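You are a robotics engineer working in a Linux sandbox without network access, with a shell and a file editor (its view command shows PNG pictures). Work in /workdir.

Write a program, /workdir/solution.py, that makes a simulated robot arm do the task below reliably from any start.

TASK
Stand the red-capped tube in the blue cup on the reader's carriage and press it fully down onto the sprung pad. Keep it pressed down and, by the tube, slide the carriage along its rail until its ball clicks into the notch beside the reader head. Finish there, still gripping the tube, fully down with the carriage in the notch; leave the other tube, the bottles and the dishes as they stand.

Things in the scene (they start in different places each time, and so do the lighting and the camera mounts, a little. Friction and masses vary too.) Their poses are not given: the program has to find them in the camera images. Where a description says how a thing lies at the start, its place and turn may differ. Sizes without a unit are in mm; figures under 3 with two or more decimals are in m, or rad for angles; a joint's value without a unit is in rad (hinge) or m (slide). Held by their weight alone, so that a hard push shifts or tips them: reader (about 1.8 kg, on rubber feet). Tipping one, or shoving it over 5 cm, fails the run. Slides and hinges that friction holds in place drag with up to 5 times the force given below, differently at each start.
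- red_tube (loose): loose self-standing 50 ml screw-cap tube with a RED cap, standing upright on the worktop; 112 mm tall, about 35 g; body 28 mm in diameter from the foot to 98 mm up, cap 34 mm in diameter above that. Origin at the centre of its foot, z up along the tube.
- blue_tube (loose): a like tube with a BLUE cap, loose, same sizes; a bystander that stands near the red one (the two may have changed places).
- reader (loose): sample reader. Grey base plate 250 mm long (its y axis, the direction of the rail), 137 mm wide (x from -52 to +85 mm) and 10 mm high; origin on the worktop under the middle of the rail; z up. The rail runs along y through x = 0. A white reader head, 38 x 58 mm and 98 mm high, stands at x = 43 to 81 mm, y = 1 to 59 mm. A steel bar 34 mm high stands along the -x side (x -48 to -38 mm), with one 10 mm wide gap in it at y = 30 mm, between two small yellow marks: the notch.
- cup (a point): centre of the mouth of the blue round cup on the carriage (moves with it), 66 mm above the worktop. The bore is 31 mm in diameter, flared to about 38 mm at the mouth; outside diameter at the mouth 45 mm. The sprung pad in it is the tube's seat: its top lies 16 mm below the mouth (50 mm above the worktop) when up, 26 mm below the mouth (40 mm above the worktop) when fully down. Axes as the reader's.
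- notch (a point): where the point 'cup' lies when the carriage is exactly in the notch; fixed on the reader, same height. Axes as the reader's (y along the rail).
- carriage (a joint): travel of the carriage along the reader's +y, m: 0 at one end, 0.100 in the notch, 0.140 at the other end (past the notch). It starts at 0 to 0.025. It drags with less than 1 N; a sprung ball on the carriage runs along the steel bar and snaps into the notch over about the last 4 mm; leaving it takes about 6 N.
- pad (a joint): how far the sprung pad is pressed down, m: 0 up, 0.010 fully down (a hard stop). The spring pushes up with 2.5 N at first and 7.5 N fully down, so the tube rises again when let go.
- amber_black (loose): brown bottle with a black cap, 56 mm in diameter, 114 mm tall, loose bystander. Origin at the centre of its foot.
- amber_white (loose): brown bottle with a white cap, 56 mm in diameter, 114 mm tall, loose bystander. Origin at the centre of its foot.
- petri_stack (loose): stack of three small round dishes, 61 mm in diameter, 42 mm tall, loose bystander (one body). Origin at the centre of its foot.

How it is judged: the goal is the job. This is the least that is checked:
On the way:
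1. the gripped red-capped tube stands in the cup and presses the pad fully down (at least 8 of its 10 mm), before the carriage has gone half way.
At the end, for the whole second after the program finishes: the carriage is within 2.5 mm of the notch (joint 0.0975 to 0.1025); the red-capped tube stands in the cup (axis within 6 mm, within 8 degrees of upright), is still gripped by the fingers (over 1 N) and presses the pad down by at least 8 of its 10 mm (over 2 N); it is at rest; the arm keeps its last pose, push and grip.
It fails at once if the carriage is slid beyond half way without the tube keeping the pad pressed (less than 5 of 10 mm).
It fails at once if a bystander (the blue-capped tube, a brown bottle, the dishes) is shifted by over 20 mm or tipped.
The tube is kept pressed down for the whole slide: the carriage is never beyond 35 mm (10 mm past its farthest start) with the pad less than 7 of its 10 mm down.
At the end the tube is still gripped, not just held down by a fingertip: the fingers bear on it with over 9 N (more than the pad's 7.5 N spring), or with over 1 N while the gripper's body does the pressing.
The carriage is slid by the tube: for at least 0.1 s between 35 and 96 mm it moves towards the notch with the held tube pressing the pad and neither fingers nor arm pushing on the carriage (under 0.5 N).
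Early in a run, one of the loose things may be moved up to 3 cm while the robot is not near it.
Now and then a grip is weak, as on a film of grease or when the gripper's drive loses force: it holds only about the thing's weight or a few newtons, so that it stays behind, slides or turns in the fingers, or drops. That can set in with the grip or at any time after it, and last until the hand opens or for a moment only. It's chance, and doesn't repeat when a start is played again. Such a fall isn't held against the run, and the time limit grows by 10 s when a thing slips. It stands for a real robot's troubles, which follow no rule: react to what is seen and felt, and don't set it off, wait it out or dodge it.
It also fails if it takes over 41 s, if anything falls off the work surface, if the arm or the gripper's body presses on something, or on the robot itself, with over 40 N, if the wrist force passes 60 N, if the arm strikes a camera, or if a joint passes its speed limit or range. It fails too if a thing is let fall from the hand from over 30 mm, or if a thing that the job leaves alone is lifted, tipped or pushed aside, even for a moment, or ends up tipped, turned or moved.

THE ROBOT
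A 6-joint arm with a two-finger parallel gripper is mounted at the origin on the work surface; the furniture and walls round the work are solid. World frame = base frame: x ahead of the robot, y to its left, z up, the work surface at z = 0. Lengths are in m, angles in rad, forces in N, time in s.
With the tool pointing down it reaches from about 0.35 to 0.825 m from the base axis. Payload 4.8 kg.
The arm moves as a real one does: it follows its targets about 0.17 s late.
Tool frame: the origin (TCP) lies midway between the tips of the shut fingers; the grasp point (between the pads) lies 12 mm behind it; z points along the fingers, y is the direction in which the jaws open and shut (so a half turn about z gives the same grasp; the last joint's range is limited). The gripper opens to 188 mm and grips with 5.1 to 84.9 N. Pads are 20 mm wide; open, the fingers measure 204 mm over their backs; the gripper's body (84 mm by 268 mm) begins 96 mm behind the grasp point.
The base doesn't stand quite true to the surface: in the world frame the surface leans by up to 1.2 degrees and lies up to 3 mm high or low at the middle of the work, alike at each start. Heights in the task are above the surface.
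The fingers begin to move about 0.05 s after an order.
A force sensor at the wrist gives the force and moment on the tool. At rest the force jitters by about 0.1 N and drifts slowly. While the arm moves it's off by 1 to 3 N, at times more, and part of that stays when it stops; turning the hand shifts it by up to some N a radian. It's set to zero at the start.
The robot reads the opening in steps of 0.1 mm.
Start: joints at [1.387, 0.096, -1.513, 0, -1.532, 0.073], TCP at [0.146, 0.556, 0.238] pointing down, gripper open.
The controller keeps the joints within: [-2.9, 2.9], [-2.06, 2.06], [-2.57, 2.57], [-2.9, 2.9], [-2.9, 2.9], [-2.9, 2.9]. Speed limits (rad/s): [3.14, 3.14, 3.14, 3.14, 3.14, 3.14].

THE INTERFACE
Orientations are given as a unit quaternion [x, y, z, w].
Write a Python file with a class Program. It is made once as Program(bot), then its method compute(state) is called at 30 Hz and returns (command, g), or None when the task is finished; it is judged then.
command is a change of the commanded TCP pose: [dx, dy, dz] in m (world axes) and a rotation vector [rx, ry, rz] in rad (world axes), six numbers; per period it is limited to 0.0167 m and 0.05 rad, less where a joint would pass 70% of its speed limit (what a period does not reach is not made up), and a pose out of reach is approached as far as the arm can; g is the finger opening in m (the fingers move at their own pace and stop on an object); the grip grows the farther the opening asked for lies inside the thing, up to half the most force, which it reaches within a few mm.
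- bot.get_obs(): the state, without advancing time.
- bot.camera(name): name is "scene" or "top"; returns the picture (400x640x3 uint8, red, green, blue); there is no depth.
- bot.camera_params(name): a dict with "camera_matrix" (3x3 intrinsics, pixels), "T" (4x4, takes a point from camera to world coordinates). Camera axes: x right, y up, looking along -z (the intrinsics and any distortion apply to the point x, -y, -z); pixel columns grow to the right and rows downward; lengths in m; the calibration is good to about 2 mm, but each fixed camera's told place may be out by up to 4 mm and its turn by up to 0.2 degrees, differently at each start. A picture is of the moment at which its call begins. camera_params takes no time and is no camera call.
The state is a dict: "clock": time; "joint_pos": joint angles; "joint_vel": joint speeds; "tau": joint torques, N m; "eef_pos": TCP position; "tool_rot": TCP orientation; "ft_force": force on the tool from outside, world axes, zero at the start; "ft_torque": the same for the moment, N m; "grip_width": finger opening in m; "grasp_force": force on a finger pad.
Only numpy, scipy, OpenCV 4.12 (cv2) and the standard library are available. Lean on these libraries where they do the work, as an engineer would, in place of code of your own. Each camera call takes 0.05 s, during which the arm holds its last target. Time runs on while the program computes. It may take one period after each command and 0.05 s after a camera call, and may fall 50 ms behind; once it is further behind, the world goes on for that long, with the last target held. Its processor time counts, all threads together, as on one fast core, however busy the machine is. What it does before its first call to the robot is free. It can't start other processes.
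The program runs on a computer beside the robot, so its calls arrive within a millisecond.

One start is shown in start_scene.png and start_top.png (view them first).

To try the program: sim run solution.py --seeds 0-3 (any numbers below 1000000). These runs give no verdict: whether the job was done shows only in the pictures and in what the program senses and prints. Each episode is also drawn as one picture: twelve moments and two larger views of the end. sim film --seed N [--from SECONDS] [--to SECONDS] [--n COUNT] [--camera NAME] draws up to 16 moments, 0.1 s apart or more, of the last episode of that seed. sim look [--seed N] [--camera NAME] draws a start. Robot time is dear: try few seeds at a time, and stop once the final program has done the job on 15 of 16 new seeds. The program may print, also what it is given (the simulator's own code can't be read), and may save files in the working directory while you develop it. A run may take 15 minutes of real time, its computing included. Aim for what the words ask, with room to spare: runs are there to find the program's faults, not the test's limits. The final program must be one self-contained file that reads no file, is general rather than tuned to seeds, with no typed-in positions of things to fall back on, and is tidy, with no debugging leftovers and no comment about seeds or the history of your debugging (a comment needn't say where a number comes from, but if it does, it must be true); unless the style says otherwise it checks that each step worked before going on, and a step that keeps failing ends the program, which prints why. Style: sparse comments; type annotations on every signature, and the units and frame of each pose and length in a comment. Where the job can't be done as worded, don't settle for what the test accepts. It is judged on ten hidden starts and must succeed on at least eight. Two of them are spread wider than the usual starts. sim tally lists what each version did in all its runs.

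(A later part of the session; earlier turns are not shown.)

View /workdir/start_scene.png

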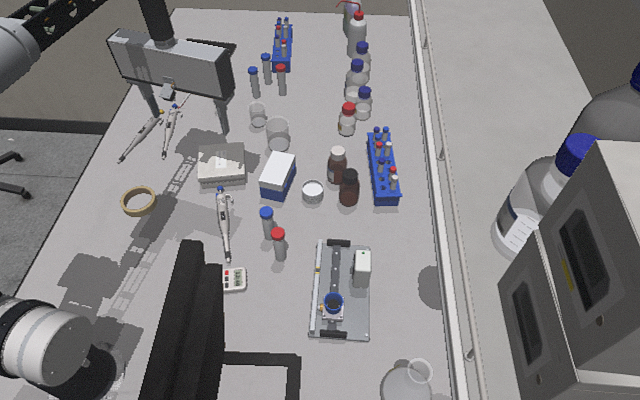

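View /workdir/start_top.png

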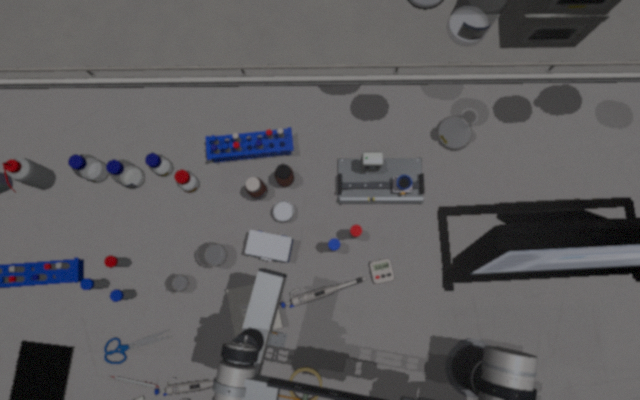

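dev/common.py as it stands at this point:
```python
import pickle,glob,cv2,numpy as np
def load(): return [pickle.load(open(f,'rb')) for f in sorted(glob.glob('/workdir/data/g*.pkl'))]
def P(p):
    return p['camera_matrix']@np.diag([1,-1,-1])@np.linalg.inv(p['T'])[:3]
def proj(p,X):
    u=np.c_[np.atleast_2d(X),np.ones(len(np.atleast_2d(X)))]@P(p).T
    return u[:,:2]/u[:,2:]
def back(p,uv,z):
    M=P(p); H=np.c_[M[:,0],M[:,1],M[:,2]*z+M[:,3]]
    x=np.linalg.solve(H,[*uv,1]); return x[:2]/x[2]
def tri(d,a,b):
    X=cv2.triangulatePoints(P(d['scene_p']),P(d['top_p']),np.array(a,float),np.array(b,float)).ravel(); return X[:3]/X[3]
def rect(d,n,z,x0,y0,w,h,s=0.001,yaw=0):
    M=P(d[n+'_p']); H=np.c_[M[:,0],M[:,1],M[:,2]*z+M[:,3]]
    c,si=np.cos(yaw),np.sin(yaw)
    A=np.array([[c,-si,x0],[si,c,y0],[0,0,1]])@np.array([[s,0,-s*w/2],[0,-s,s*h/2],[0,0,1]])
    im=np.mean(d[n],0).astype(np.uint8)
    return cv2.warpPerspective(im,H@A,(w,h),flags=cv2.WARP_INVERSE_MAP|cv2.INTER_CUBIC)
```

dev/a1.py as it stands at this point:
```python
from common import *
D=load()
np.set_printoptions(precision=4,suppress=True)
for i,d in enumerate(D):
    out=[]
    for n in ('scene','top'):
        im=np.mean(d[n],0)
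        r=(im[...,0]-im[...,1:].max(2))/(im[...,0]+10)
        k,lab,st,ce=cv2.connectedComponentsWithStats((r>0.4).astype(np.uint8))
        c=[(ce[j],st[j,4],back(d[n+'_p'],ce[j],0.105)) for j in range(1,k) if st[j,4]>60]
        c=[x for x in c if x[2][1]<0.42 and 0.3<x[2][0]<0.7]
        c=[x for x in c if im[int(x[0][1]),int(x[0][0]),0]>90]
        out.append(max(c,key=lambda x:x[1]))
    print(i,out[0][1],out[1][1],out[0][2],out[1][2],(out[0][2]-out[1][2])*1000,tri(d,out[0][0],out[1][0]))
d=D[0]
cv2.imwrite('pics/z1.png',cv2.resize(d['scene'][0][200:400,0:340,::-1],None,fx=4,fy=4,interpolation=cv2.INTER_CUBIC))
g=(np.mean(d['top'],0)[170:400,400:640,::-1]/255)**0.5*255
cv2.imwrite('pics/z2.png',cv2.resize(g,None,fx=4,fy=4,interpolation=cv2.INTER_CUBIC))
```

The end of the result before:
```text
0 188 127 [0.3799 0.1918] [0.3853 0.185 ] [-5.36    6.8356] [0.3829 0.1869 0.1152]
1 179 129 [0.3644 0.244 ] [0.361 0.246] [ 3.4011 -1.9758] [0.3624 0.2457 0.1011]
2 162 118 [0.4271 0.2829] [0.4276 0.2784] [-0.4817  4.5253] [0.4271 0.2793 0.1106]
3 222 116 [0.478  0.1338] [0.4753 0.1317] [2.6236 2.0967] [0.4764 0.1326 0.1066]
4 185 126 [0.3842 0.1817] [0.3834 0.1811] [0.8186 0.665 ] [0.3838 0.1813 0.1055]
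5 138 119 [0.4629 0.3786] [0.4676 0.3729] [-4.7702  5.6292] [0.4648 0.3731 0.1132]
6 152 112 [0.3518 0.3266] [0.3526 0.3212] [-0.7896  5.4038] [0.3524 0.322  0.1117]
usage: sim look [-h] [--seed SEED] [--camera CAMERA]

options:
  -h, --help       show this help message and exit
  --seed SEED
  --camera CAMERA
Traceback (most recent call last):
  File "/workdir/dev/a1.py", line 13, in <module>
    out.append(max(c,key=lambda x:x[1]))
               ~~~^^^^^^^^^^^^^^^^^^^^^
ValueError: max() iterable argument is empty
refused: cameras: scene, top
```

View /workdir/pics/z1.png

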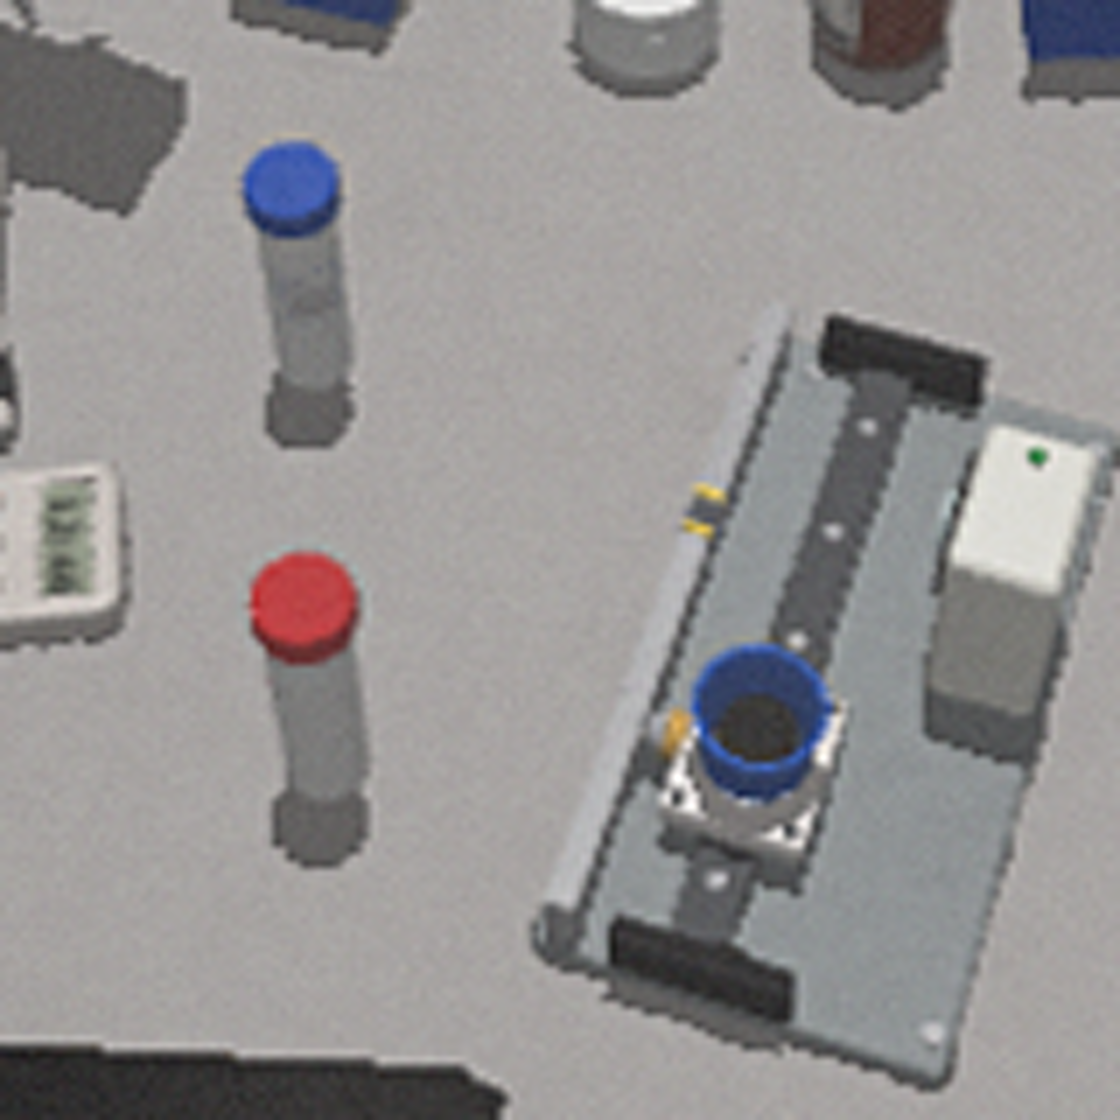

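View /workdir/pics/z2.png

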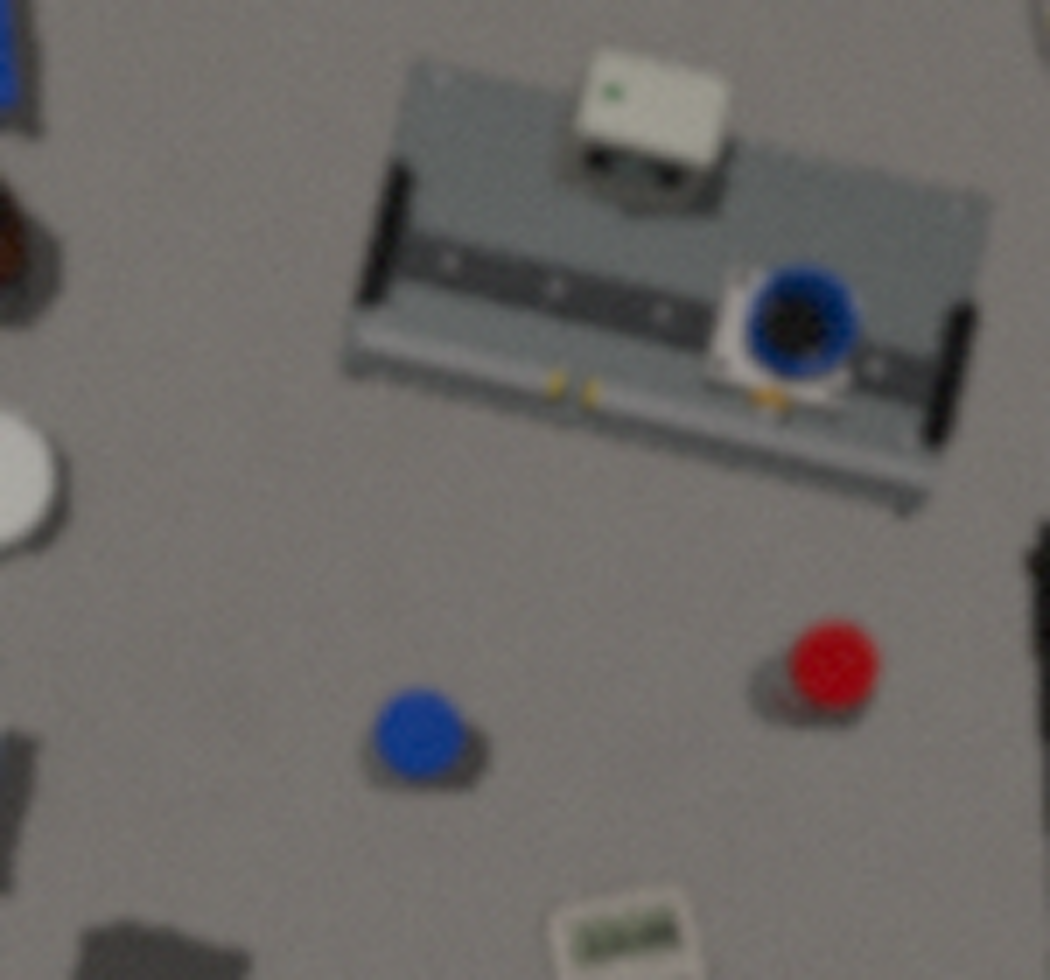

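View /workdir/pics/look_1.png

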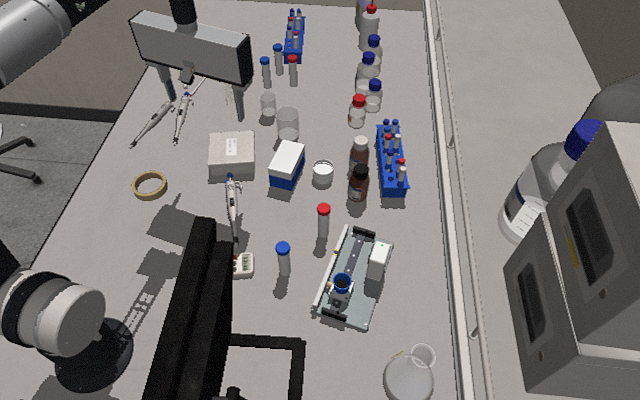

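```bash
cd /workdir; sed -i 's/0.3<x\[2\]\[0\]<0.7/0.25<x[2][0]<0.7/' dev/a1.py; python3 dev/a1.py
```

View /workdir/pics/z1.png

View /workdir/pics/z2.png

```text
0 188 127 [0.3799 0.1918] [0.3853 0.185 ] [-5.36    6.8356] [0.3829 0.1869 0.1152]
1 179 129 [0.3644 0.244 ] [0.361 0.246] [ 3.4011 -1.9758] [0.3624 0.2457 0.1011]
2 162 118 [0.4271 0.2829] [0.4276 0.2784] [-0.4817  4.5253] [0.4271 0.2793 0.1106]
3 222 116 [0.478  0.1338] [0.4753 0.1317] [2.6236 2.0967] [0.4764 0.1326 0.1066]
4 185 126 [0.3842 0.1817] [0.3834 0.1811] [0.8186 0.665 ] [0.3838 0.1813 0.1055]
5 138 119 [0.4629 0.3786] [0.4676 0.3729] [-4.7702  5.6292] [0.4648 0.3731 0.1132]
6 152 112 [0.3518 0.3266] [0.3526 0.3212] [-0.7896  5.4038] [0.3524 0.322  0.1117]
7 150 130 [0.2991 0.3392] [0.3026 0.3367] [-3.5497  2.4417] [0.3013 0.3368 0.1091]
8 146 124 [0.4242 0.3463] [0.4199 0.3426] [4.275  3.6267] [0.4218 0.3435 0.1075]
9 163 115 [0.4465 0.3071] [0.446  0.3011] [0.5151 6.0034] [0.4458 0.3022 0.112 ]
10 147 120 [0.3343 0.3578] [0.3425 0.352 ] [-8.1737  5.802 ] [0.3391 0.3519 0.1153]
11 156 123 [0.3667 0.3166] [0.3666 0.3137] [0.0954 2.9501] [0.3666 0.3142 0.1084]
12 138 121 [0.4158 0.3799] [0.4145 0.3825] [ 1.2502 -2.5477] [0.4152 0.3824 0.1016]
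13 168 120 [0.3889 0.2878] [0.3929 0.2832] [-3.962   4.5294] [0.3911 0.2838 0.1121]
14 142 126 [0.4716 0.3999] [0.4728 0.3984] [-1.1762  1.4851] [0.4721 0.3984 0.1072]
15 212 114 [0.4594 0.1374] [0.4599 0.1366] [-0.5747  0.8356] [0.4596 0.1369 0.1063]
[ WARN:0@0.657] global loadsave.cpp:1063 imwrite_ Unsupported depth image for selected encoder is fallbacked to CV_8U.
```

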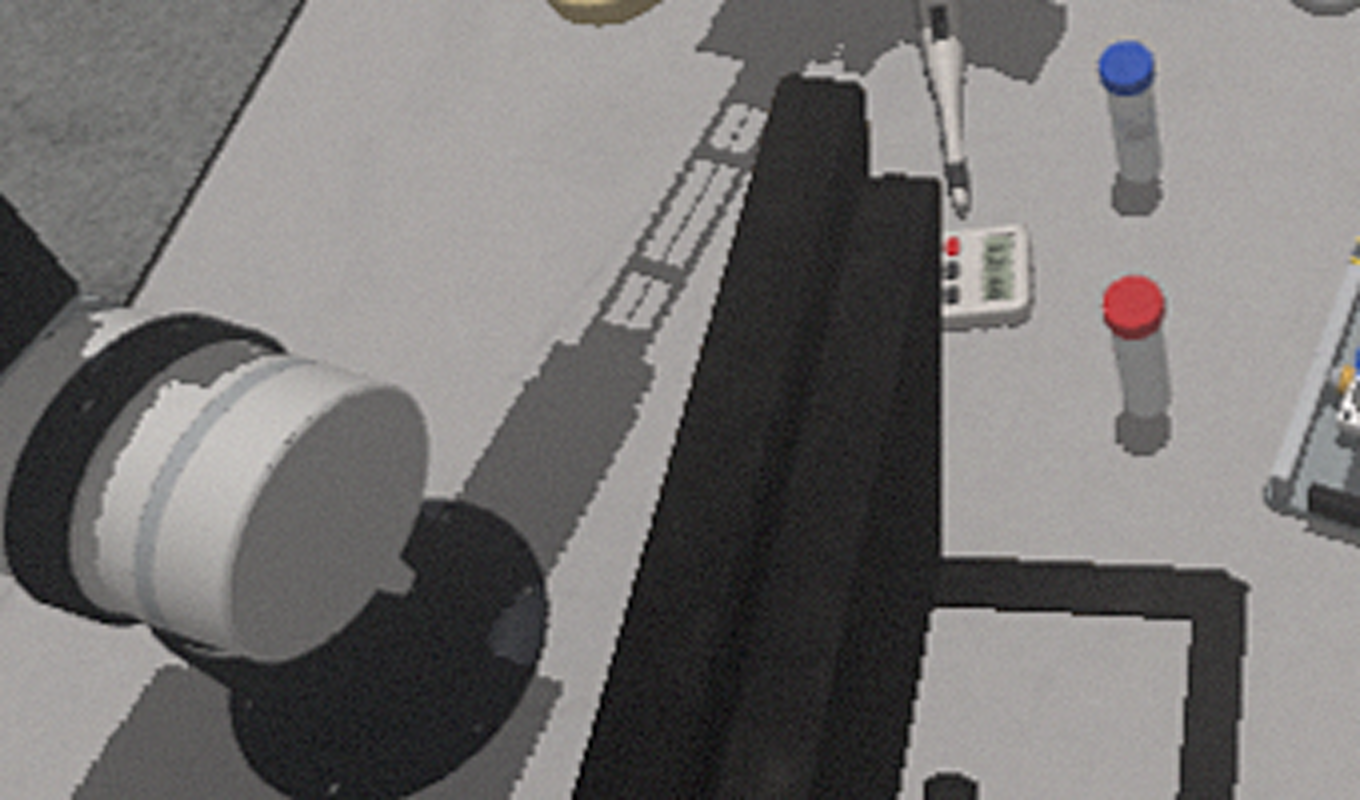

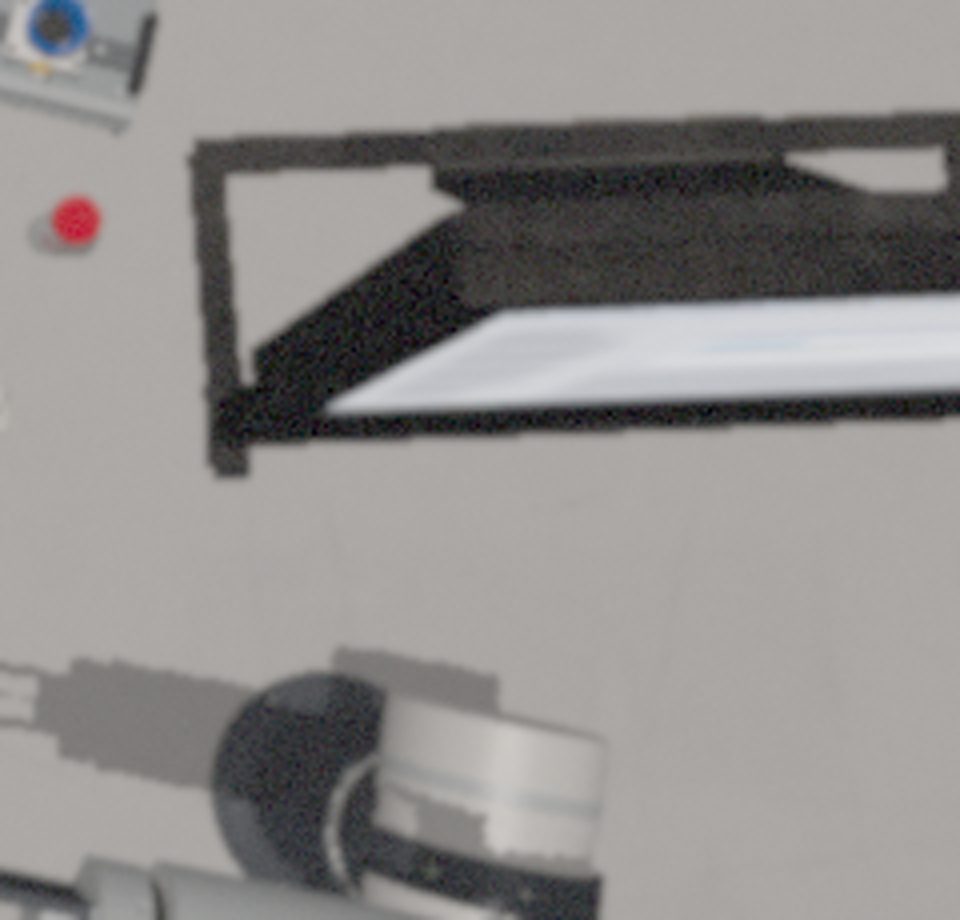

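```bash
cd /workdir; cat > dev/a2.py <<'E'
from common import *
D=load(); d=D[0]
np.set_printoptions(precision=4,suppress=True)
S=lambda x,y:(x/4-.4,200+y/4-.4); T=lambda x,y:(400+x/4-.4,170+y/4-.4)
for a,b in [(S(785,75),T(465,305)),(S(862,85),T(455,245)),(S(940,180),T(465,205)),(S(1240,580),T(192,145))]:
    X=tri(d,a,b); print(X,proj(d['scene_p'],X)-a,proj(d['top_p'],X)-b)
print(back(d['top_p'],T(210,400),0.02),back(d['top_p'],T(255,350),0.05))
# gripper
ims=[]
for z in (0.010,0.034,0.066):
  ims.append(np.vstack([rect(d,n,z,0.575,0.265,440,640,0.0005,-0.23) for n in ('scene','top')]))
cv2.imwrite('pics/z1.png',np.hstack(ims)[...,::-1])
cv2.imwrite('pics/z2.png',cv2.resize(np.mean(d['scene'],0).astype(np.uint8)[0:150,80:260,::-1],None,fx=6,fy=6,interpolation=cv2.INTER_CUBIC))
E
python3 dev/a2.py
```

View /workdir/pics/z1.png

View /workdir/pics/z2.png

```text
[0.3022 0.0809 0.4635] [[ 1.5353 -0.3072]] [[0.3873 0.8419]]
[0.3301 0.082  0.4601] [[ 2.6171 -0.5525]] [[0.6274 1.4382]]
[0.3548 0.0637 0.4304] [[ 1.1366 -0.239 ]] [[0.2533 0.6179]]
[0.4502 0.0796 0.0167] [[ 0.5936 -0.1346]] [[0.1182 0.3524]]
[0.269  0.0756] [0.3027 0.0518]
```

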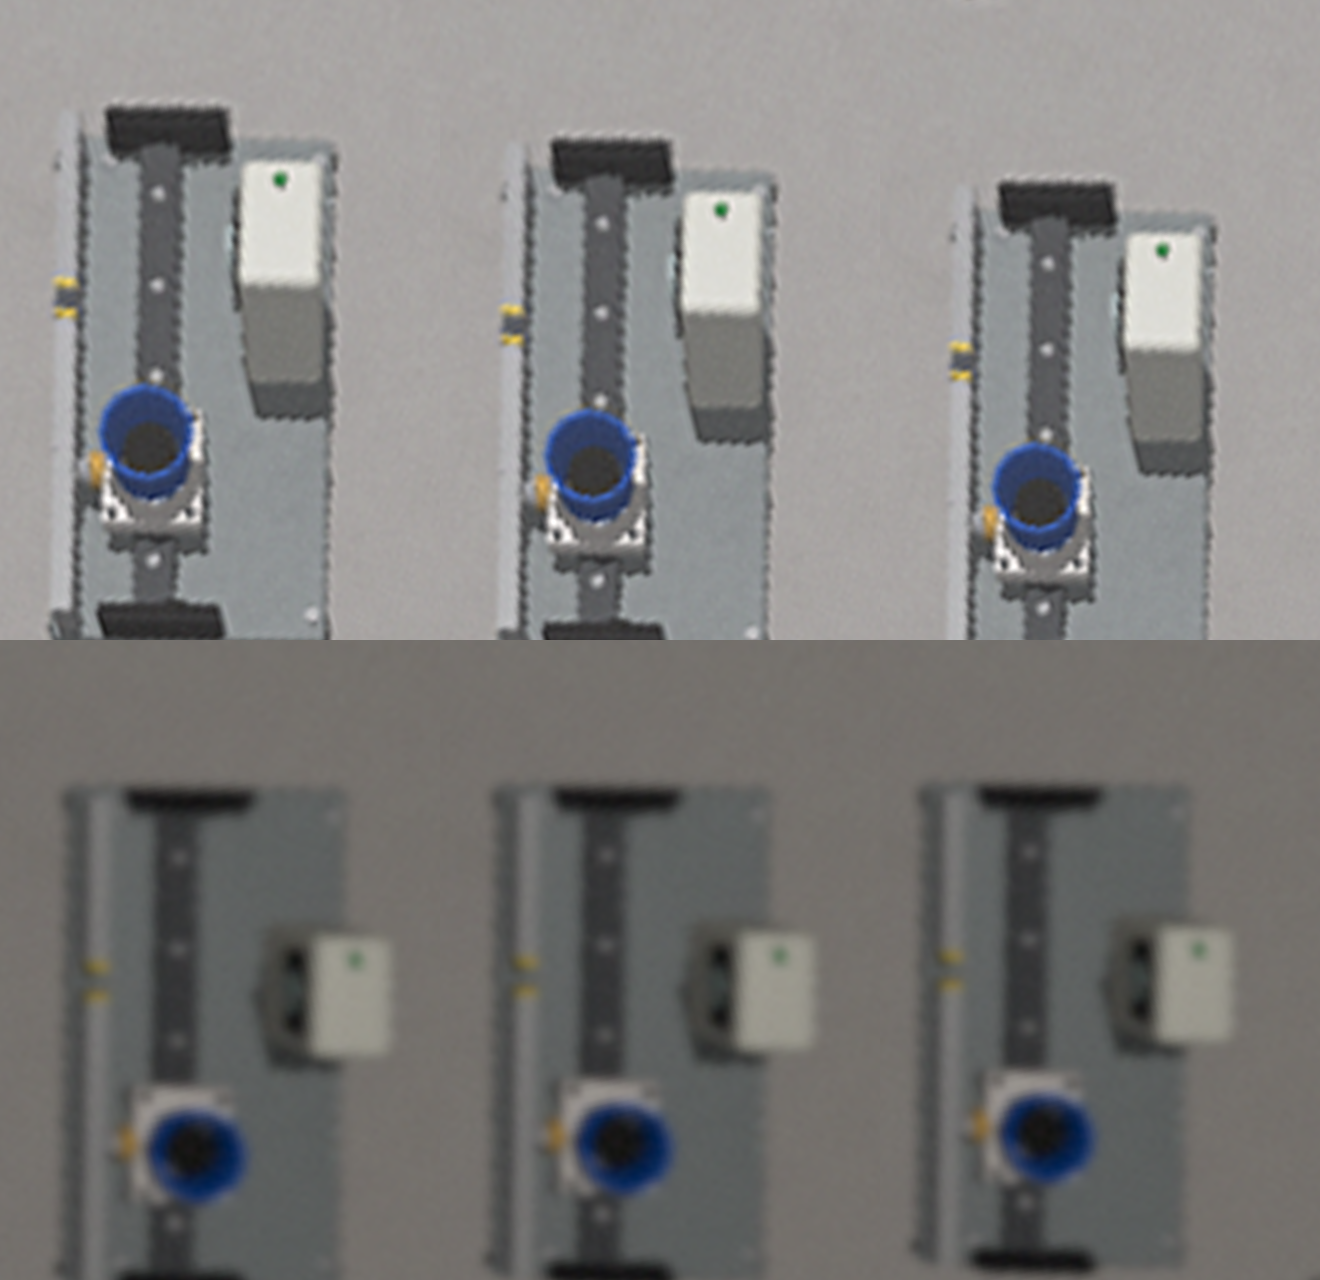

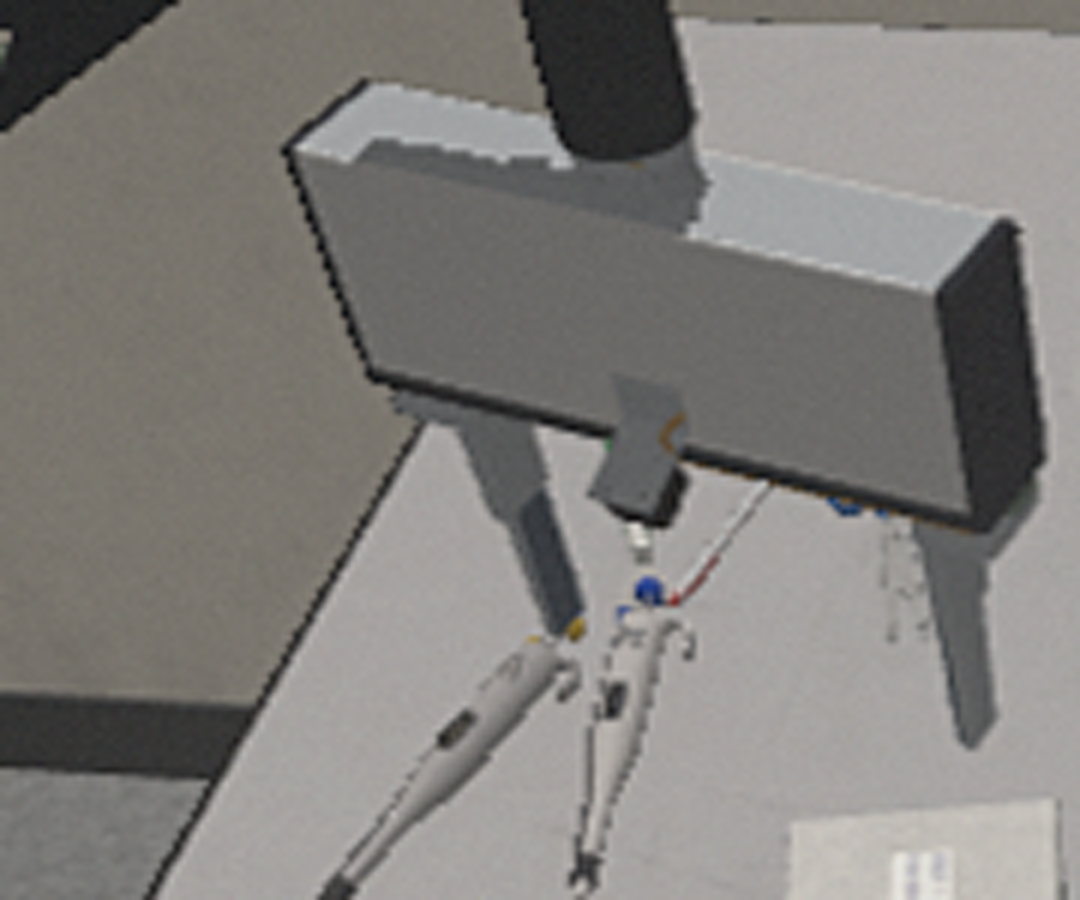

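```bash
cd /workdir; cat > dev/vision.py <<'E'
from __future__ import annotations

from dataclasses import dataclass
from typing import Any, Callable, Generator, Optional

import cv2
import numpy as np
from scipy import ndimage, optimize
from scipy.spatial.transform import Rotation

Array = np.ndarray

# Frames: "world" is the robot's base frame; "bench" is the world frame tilted and raised onto the worktop.
BENCH_ROT = Rotation.from_rotvec([0.0, 0.0, 0.0])  # bench to world, rad
BENCH_ORIGIN = np.array([0.0, 0.0, 0.003])  # m, world

# Sizes, m; heights are above the worktop.
CAP_RADIUS, CAP_LOW, CAP_TOP = 0.017, 0.098, 0.112
CAP_MID = (CAP_LOW + CAP_TOP) / 2
CUP_TOP, PAD_UP, PAD_DOWN = 0.066, 0.050, 0.040
NOTCH_Y = 0.030  # reader frame


def box(x: tuple[float, float], y: tuple[float, float], z: tuple[float, float]) -> Array:
    """Corners of a box from its three ranges, m."""
    return np.array([[a, b, c] for a in x for b in y for c in z])


def ring(radius: float, z: float) -> Array:
    """Points on a level circle about the z axis, m."""
    angle = np.linspace(0, 2 * np.pi, 24, endpoint=False)
    return np.c_[radius * np.cos(angle), radius * np.sin(angle), np.full(24, z)]


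def turn(angle: float) -> Array:
    """Rotation matrix about z, angle in rad."""
    c, s = np.cos(angle), np.sin(angle)
    return np.array([[c, -s, 0], [s, c, 0], [0, 0, 1]])


CAP = np.vstack([ring(CAP_RADIUS, -0.007), ring(CAP_RADIUS, 0.007)])  # m, about the cap's centre
CUP = np.vstack([ring(0.0225, CUP_TOP), ring(0.0185, 0.036)])  # m, about the worktop under the cup
# Parts fixed on the reader: colour channel, weight, corners (m, reader frame).
READER_PARTS = [
    ("dark", 1.0, box((-0.030, 0.030), (0.115, 0.125), (0.010, 0.034))),
    ("dark", 1.0, box((-0.030, 0.030), (-0.125, -0.115), (0.010, 0.034))),
    ("dark", 1.0, box((-0.010, 0.010), (-0.010, 0.110), (0.010, 0.020))),
    ("yellow", 4.0, box((-0.048, -0.038), (0.021, 0.025), (0.034, 0.035))),
    ("yellow", 4.0, box((-0.048, -0.038), (0.035, 0.039), (0.034, 0.035))),
]


class View:
    """One picture with its projection from the bench frame (m) to pixels."""

    def __init__(self, picture: Array, params: dict[str, Array]) -> None:
        bench = np.eye(4)
        bench[:3, :3], bench[:3, 3] = BENCH_ROT.as_matrix(), BENCH_ORIGIN
        to_camera = np.linalg.solve(params["T"], bench)
        self.matrix = params["camera_matrix"] @ np.diag([1, -1, -1]) @ to_camera[:3]
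        self.eye = np.linalg.inv(to_camera)[:3, 3]  # m, bench
        # The worktop fills most of the picture, so its colour serves as the white balance.
        grey = np.median(picture[::8, ::8].reshape(-1, 3), axis=0).astype(np.float32)
        r, g, b = cv2.split(picture.astype(np.float32) / grey)
        self.maps = {"red": r - np.maximum(g, b), "blue": b - np.maximum(r, g), "yellow": np.minimum(r, g) - b,
                     "dark": 1 - np.maximum(np.maximum(r, g), b)}

    def project(self, points: Array) -> Array:
        """Pixels of points (m, bench)."""
        image = points @ self.matrix[:, :3].T + self.matrix[:, 3]
        return image[..., :2] / image[..., 2:]

    def at_height(self, pixel: Array, z: float) -> Array:
        """The point (m, bench) seen at a pixel that lies at height z (m)."""
        ray = np.linalg.solve(self.matrix[:, :3], [*pixel, 1.0])
        return self.eye + ray * (z - self.eye[2]) / ray[2]

    def sample(self, channel: str, pixels: Array) -> Array:
        return ndimage.map_coordinates(self.maps[channel], [pixels[..., 1], pixels[..., 0]], order=1)

    def hull(self, points: Array) -> Array:
        """Those of the points (m, bench) that outline the whole in the picture, in order."""
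        return points[cv2.convexHull(self.project(points).astype(np.float32), returnPoints=False).ravel()]

    def outline(self, points: Array) -> tuple[Array, Array]:
        """Points (m, bench) about a pixel apart on a convex part's outline, and the outward normals (pixels)."""
        corners = self.hull(points)
        along, normals = [], []
        for a, b in zip(corners, np.roll(corners, -1, axis=0)):
            edge = self.project(b) - self.project(a)
            length = np.linalg.norm(edge)
            count = max(1, round(length))
            along.append(a + np.outer((np.arange(count) + 0.5) / count, b - a))
            normals.append(np.tile([edge[1] / length, -edge[0] / length], (count, 1)))
        return np.vstack(along), np.vstack(normals)

    def contrast(self, channel: str, points: Array, normals: Array, reach: float) -> Array:
        """Colour inside minus outside an outline (m, bench), sampled `reach` pixels to each side."""
        pixels = self.project(points)
        return self.sample(channel, pixels - reach * normals) - self.sample(channel, pixels + reach * normals)

    def blobs(self, channel: str, level: float, shape: Array, z: float) -> list[tuple[Array, float]]:
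        """Each patch of a colour as the place (m, bench) of `shape` at height z, and its share of that area."""
        mask = (self.maps[channel] > level).astype(np.uint8)
        found = []
        for contour in cv2.findContours(mask, cv2.RETR_EXTERNAL, cv2.CHAIN_APPROX_NONE)[0]:
            hull = cv2.convexHull(contour)
            moments = cv2.moments(hull)
            if not 25 < moments["m00"] < 900:
                continue
            middle = shape[:, 2].mean()
            place = self.at_height(np.array([moments["m10"], moments["m01"]]) / moments["m00"], z + middle)
            place[2] = z
            area = moments["m00"] + cv2.arcLength(hull, True) / 2
            found.append((place, area / cv2.contourArea(self.project(self.hull(shape + place)).astype(np.float32))))
        return found

    def refine(self, channel: str, shape: Array, place: Array) -> tuple[Array, float]:
        """Slide `shape` level from `place` (m, bench) onto the colour edge; also the share of its outline seen."""
        points, normals = self.outline(shape + place)
        shift = np.zeros(2)
        for reach in (2.0, 1.0):
            shift = maximise(lambda s: self.contrast(channel, points + [*s, 0], normals, reach).sum(), shift, 0.002)
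        seen = self.contrast(channel, points + [*shift, 0], normals, 1.5) > 0.12
        return place + [*shift, 0], float(seen.mean())


def maximise(score: Callable[[Array], float], start: Array, step: float | Array) -> Array:
    options = {"initial_simplex": np.vstack([np.zeros(len(start)), np.eye(len(start))]), "xatol": 0.03, "fatol": np.inf}
    best = optimize.minimize(lambda v: -score(start + v * step), np.zeros(len(start)), method="Nelder-Mead",
                             options=options)
    return start + best.x * step


@dataclass
class Reader:
    cup: Array  # m, bench: the worktop under the cup
    yaw: float  # rad, bench: turn of the reader about z
    travel: float  # m along the rail from the cup to the notch
    quality: float


def find_caps(view: View, channel: str, z: float = CAP_MID) -> list[Array]:
    """Centres (m, bench) of whole tube caps of a colour, taken to be at height z (m)."""
    caps = []
    for place, share in view.blobs(channel, 0.22, CAP, z):
        if 0.7 < share < 1.45:
            place, seen = view.refine(channel, CAP, place)
            if seen > 0.85:
                caps.append(place)
    return caps


def find_reader(view: View) -> Optional[Reader]:
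    """Find the cup, then turn and slide the model of the reader about it until it matches."""
    best = None
    for place, share in view.blobs("blue", 0.12, CUP, 0.0):
        pad = view.project(place + [0, 0, PAD_UP])[None]
        if share < 0.6 or view.sample("dark", pad)[0] < 0.4 or view.sample("blue", pad)[0] > 0.15:
            continue
        cup, seen = view.refine("blue", CUP, place)
        if seen > 0.6:
            reader = fit_reader(view, cup)
            if best is None or reader.quality > best.quality:
                best = reader
    return best


def fit_reader(view: View, cup: Array) -> Reader:
    """Fit the fixed parts of the reader to the picture, given the cup (m, bench)."""
    yaws, travels = np.meshgrid(np.radians(np.arange(-180, 180, 1.5)), np.arange(0.069, 0.107, 0.002))
    yaws, travels = yaws.ravel(), travels.ravel()
    axes = Rotation.from_euler("z", yaws[:, None]).as_matrix()
    score = np.zeros(len(yaws))
    for channel, weight, corners in READER_PARTS:
        middle = corners.mean(axis=0)
        origins = cup + axes[:, :, 1] * (travels - NOTCH_Y)[:, None]
        points = origins[:, None] + np.einsum("nij,kj->nki", axes, middle + 0.5 * (corners - middle))
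        score += weight * view.sample(channel, view.project(points)).mean(axis=1)
    yaw, travel = yaws[score.argmax()], travels[score.argmax()]

    origin = cup + turn(yaw)[:, 1] * (travel - NOTCH_Y)
    edges = []
    for channel, weight, corners in READER_PARTS:
        points, normals = view.outline(origin + corners @ turn(yaw).T)
        edges.append((channel, weight, (points - origin) @ turn(yaw), normals))

    def match(pose: Array, reach: float) -> float:
        axes, shift = turn(pose[0]), np.array([pose[2], pose[1] - NOTCH_Y, 0])
        return sum(weight * view.contrast(channel, cup + (points + shift) @ axes.T, normals, reach).clip(-0.1, 0.6).sum()
                   for channel, weight, points, normals in edges)

    pose = np.array([yaw, travel, 0.0])
    for reach in (2.0, 1.0):
        pose = maximise(lambda p: match(p, reach), pose, np.array([0.015, 0.002, 0.002]))
    r= Reader(cup, pose[0], pose[1], match(pose, 1.5) / sum(w * len(p) for _, w, p, _ in edges))
    r.dx=pose[2]
    return r
E
cat > dev/a3.py <<'E'
from common import load,cv2,np
from vision import *
import time
D=load(); np.set_printoptions(precision=1,suppress=True)
tiles=[];S=[]
for i,d in enumerate(D):
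    R=[];C=[]
    for n in ('scene','top'):
        t=time.time(); v=View(d[n][0],d[n+'_p']); r=find_reader(v); t1=time.time(); c=find_caps(v,'red'); b=find_caps(v,'blue'); t2=time.time()
        if r is None: print(i,n,'NONE'); continue
        print(i,n,r.cup[:2]*1e3,'%.2f tr %.1f dx %.1f q %.2f'%(np.degrees(r.yaw),r.travel*1e3,r.dx*1e3,r.quality),'red',*[x[:2]*1e3 for x in c],'nblue',len(b),'%.2f %.2f'%(t1-t,t2-t1))
        R.append(r); C.append(min(c,key=lambda x:np.linalg.norm(x-r.cup)))
        if i in (0,1,11):
            o=r.cup+turn(r.yaw)@[r.dx,r.travel-NOTCH_Y,0]; k=8
            im=cv2.resize(np.mean(d[n],0).astype(np.uint8),None,fx=k,fy=k,interpolation=cv2.INTER_CUBIC)
            for pts in [o+p@turn(r.yaw).T for _,_,p in READER_PARTS]+[CUP+r.cup,CAP+C[-1]]:
                cv2.polylines(im,[np.round((v.project(v.hull(pts))+.5)*k-.5).astype(np.int32)],True,(0,255,0),1)
            u=(v.project(o)*k).astype(int); tiles.append(im[u[1]-480:u[1]+420,u[0]-400:u[0]+400,::-1])
    S.append([*(R[0].cup-R[1].cup)[:2]*1e3,*(C[0]-C[1])[:2]*1e3,np.degrees(R[0].yaw-R[1].yaw),(R[0].travel-R[1].travel)*1e3])
S=np.array(S); np.set_printoptions(precision=2);print(S.mean(0),S.std(0),(S[:,:2]-S[:,2:4]).mean(0),(S[:,:2]-S[:,2:4]).std(0))
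cv2.imwrite('pics/z1.png',np.vstack([np.hstack(tiles[0:2]),np.hstack(tiles[2:4])]))
E
python3 dev/a3.py
```

View /workdir/pics/z1.png

```text
0 scene [524.4 189.7] -15.78 tr 78.4 dx -1.8 q 0.36 red [380.7 189.8] [297.3 997.7] nblue 3 0.12 0.04
0 top [530.1 184.2] -13.89 tr 80.2 dx -0.1 q 0.33 red [302.8 991.1] [385.9 185.4] [534.1 808.3] nblue 5 0.08 0.05
1 scene [453.5 296. ] 38.07 tr 91.4 dx 1.0 q 0.41 red [365.2 242. ] [301.2 987.6] nblue 3 0.08 0.03
1 top [448.3 300.6] 38.32 tr 92.5 dx 1.5 q 0.30 red [296.5 994.7] [361.  246.2] [528.2 812.5] nblue 5 0.08 0.05
2 scene [558.2 155.6] 13.84 tr 96.9 dx 1.7 q 0.41 red [427.6 280.3] [301.4 980.2] [ 552.2 1341.7] nblue 3 0.08 0.06
2 top [559.3 150.8] 13.57 tr 99.5 dx 0.6 q 0.33 red [298.1 987.2] [428.  278.6] [530.2 804.9] nblue 5 0.08 0.04
3 scene [531.5 252.8] -1.33 tr 96.6 dx -1.7 q 0.40 red [478.3 132.4] [299.7 984.8] nblue 3 0.09 0.04
3 top [529.7 251.7] 0.32 tr 99.9 dx 0.1 q 0.30 red [299.5 989.8] [475.8 131.5] [529.1 806.6] nblue 5 0.09 0.04
4 scene [521.7 279.7] -9.72 tr 84.1 dx 1.1 q 0.38 red [385.2 179.5] [293.9 987.6] [ 547.7 1350.5] nblue 3 0.09 0.06
4 top [520.5 279. ] -9.58 tr 85.0 dx 0.4 q 0.33 red [296.9 991.1] [384.  180.9] [526.3 807. ] nblue 5 0.08 0.05
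5 scene [522.6 208.2] -13.75 tr 84.7 dx 2.1 q 0.39 red [463.1 375.7] [297.8 991.4] nblue 3 0.09 0.03
5 top [528.5 203.1] -14.53 tr 85.0 dx -0.6 q 0.28 red [302.8 992.6] [468.3 373. ] [534.3 809.9] nblue 5 0.09 0.04
6 scene [464.7 331.4] 1.08 tr 74.7 dx 1.9 q 0.37 red [352.8 323.6] [300.4 988.6] nblue 4 0.08 0.05
6 top [464.5 327.8] 0.62 tr 75.0 dx 0.3 q 0.28 red [298.6 989.1] [352.7 321.1] [531.2 807.9] nblue 5 0.08 0.04
7 scene [476.4 197.8] -15.14 tr 90.7 dx -1.7 q 0.42 red [300.6 336.1] nblue 1 0.10 0.05
7 top [480.5 195.3] -13.22 tr 93.7 dx -0.1 q 0.34 red [299.2 991.3] [302.7 336.7] [531.3 809.2] nblue 5 0.07 0.05
8 scene [564.8 211.2] 6.24 tr 76.9 dx -1.0 q 0.35 red [424.4 343.1] [303.6 983.3] nblue 2 0.09 0.06
8 top [561.9 207.7] 7.41 tr 79.9 dx -0.7 q 0.29 red [298.2 990.9] [420.3 342.6] [529.4 806.9] nblue 5 0.13 0.05
9 scene [549.3 190.3] -6.79 tr 87.0 dx 2.4 q 0.36 red [446.6 304.8] [301.9 994.6] nblue 2 0.08 0.03
9 top [548.5 186. ] -6.38 tr 88.4 dx 1.3 q 0.30 red [299.8 991.9] [446.3 301.1] [ 566.7 1277.2] nblue 5 0.08 0.05
10 scene [478.2 200.6] 14.39 tr 81.6 dx 0.8 q 0.39 red [335.2 354.8] [295.9 995.2] nblue 3 0.08 0.04
10 top [485.9 196. ] 14.32 tr 83.8 dx -0.0 q 0.33 red [305.1 992.3] [342.8 352.2] [536.  809.1] nblue 5 0.08 0.04
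11 scene [484.2 188.9] -27.14 tr 95.8 dx 0.2 q 0.40 red [367.3 314. ] [294.7 985.6] nblue 3 0.10 0.03
11 top [483.8 187.3] -26.79 tr 96.4 dx -1.3 q 0.29 red [293.5 988.7] [366.6 313.9] [524.5 806.9] nblue 5 0.09 0.04
12 scene [457.6 224.4] -27.23 tr 90.2 dx 1.0 q 0.46 red [416.5 377.2] [302.7 981.6] nblue 3 0.09 0.03
12 top [455.9 227.4] -26.78 tr 91.6 dx 1.2 q 0.35 red [300.5 993.1] [414.9 382.4] [531.3 810. ] nblue 5 0.07 0.03
13 scene [490.5 191.8] -8.38 tr 97.5 dx 2.2 q 0.44 red [389.6 285.3] [299.8 988.4] nblue 3 0.05 0.02
13 top [494.4 188.6] -8.47 tr 98.8 dx 0.4 q 0.30 red [300.9 990.6] [392.7 283.4] [533.3 809.1] nblue 5 0.05 0.03
14 scene [537.6 230.5] -11.99 tr 82.7 dx -0.0 q 0.33 red [471.8 396.8] [297.8 990.8] nblue 3 0.05 0.02
14 top [538.2 230.4] -10.30 tr 85.0 dx 0.6 q 0.31 red [295.1 994.6] [472.7 398.3] nblue 5 0.05 0.02
15 scene [514.7 362.9] 9.38 tr 85.4 dx 1.5 q 0.40 red [459.6 135.8] [300.7 989.1] nblue 3 0.05 0.03
15 top [513.3 364.7] 9.60 tr 86.6 dx 1.2 q 0.24 red [297.3 992.8] [460.1 136.9] [529.5 811.2] nblue 5 0.05 0.02
[-0.85  1.95 -0.64  0.44 -0.53 -1.66] [3.48 2.93 3.22 2.61 0.84 0.94] [-0.21  1.51] [0.88 1.13]
```

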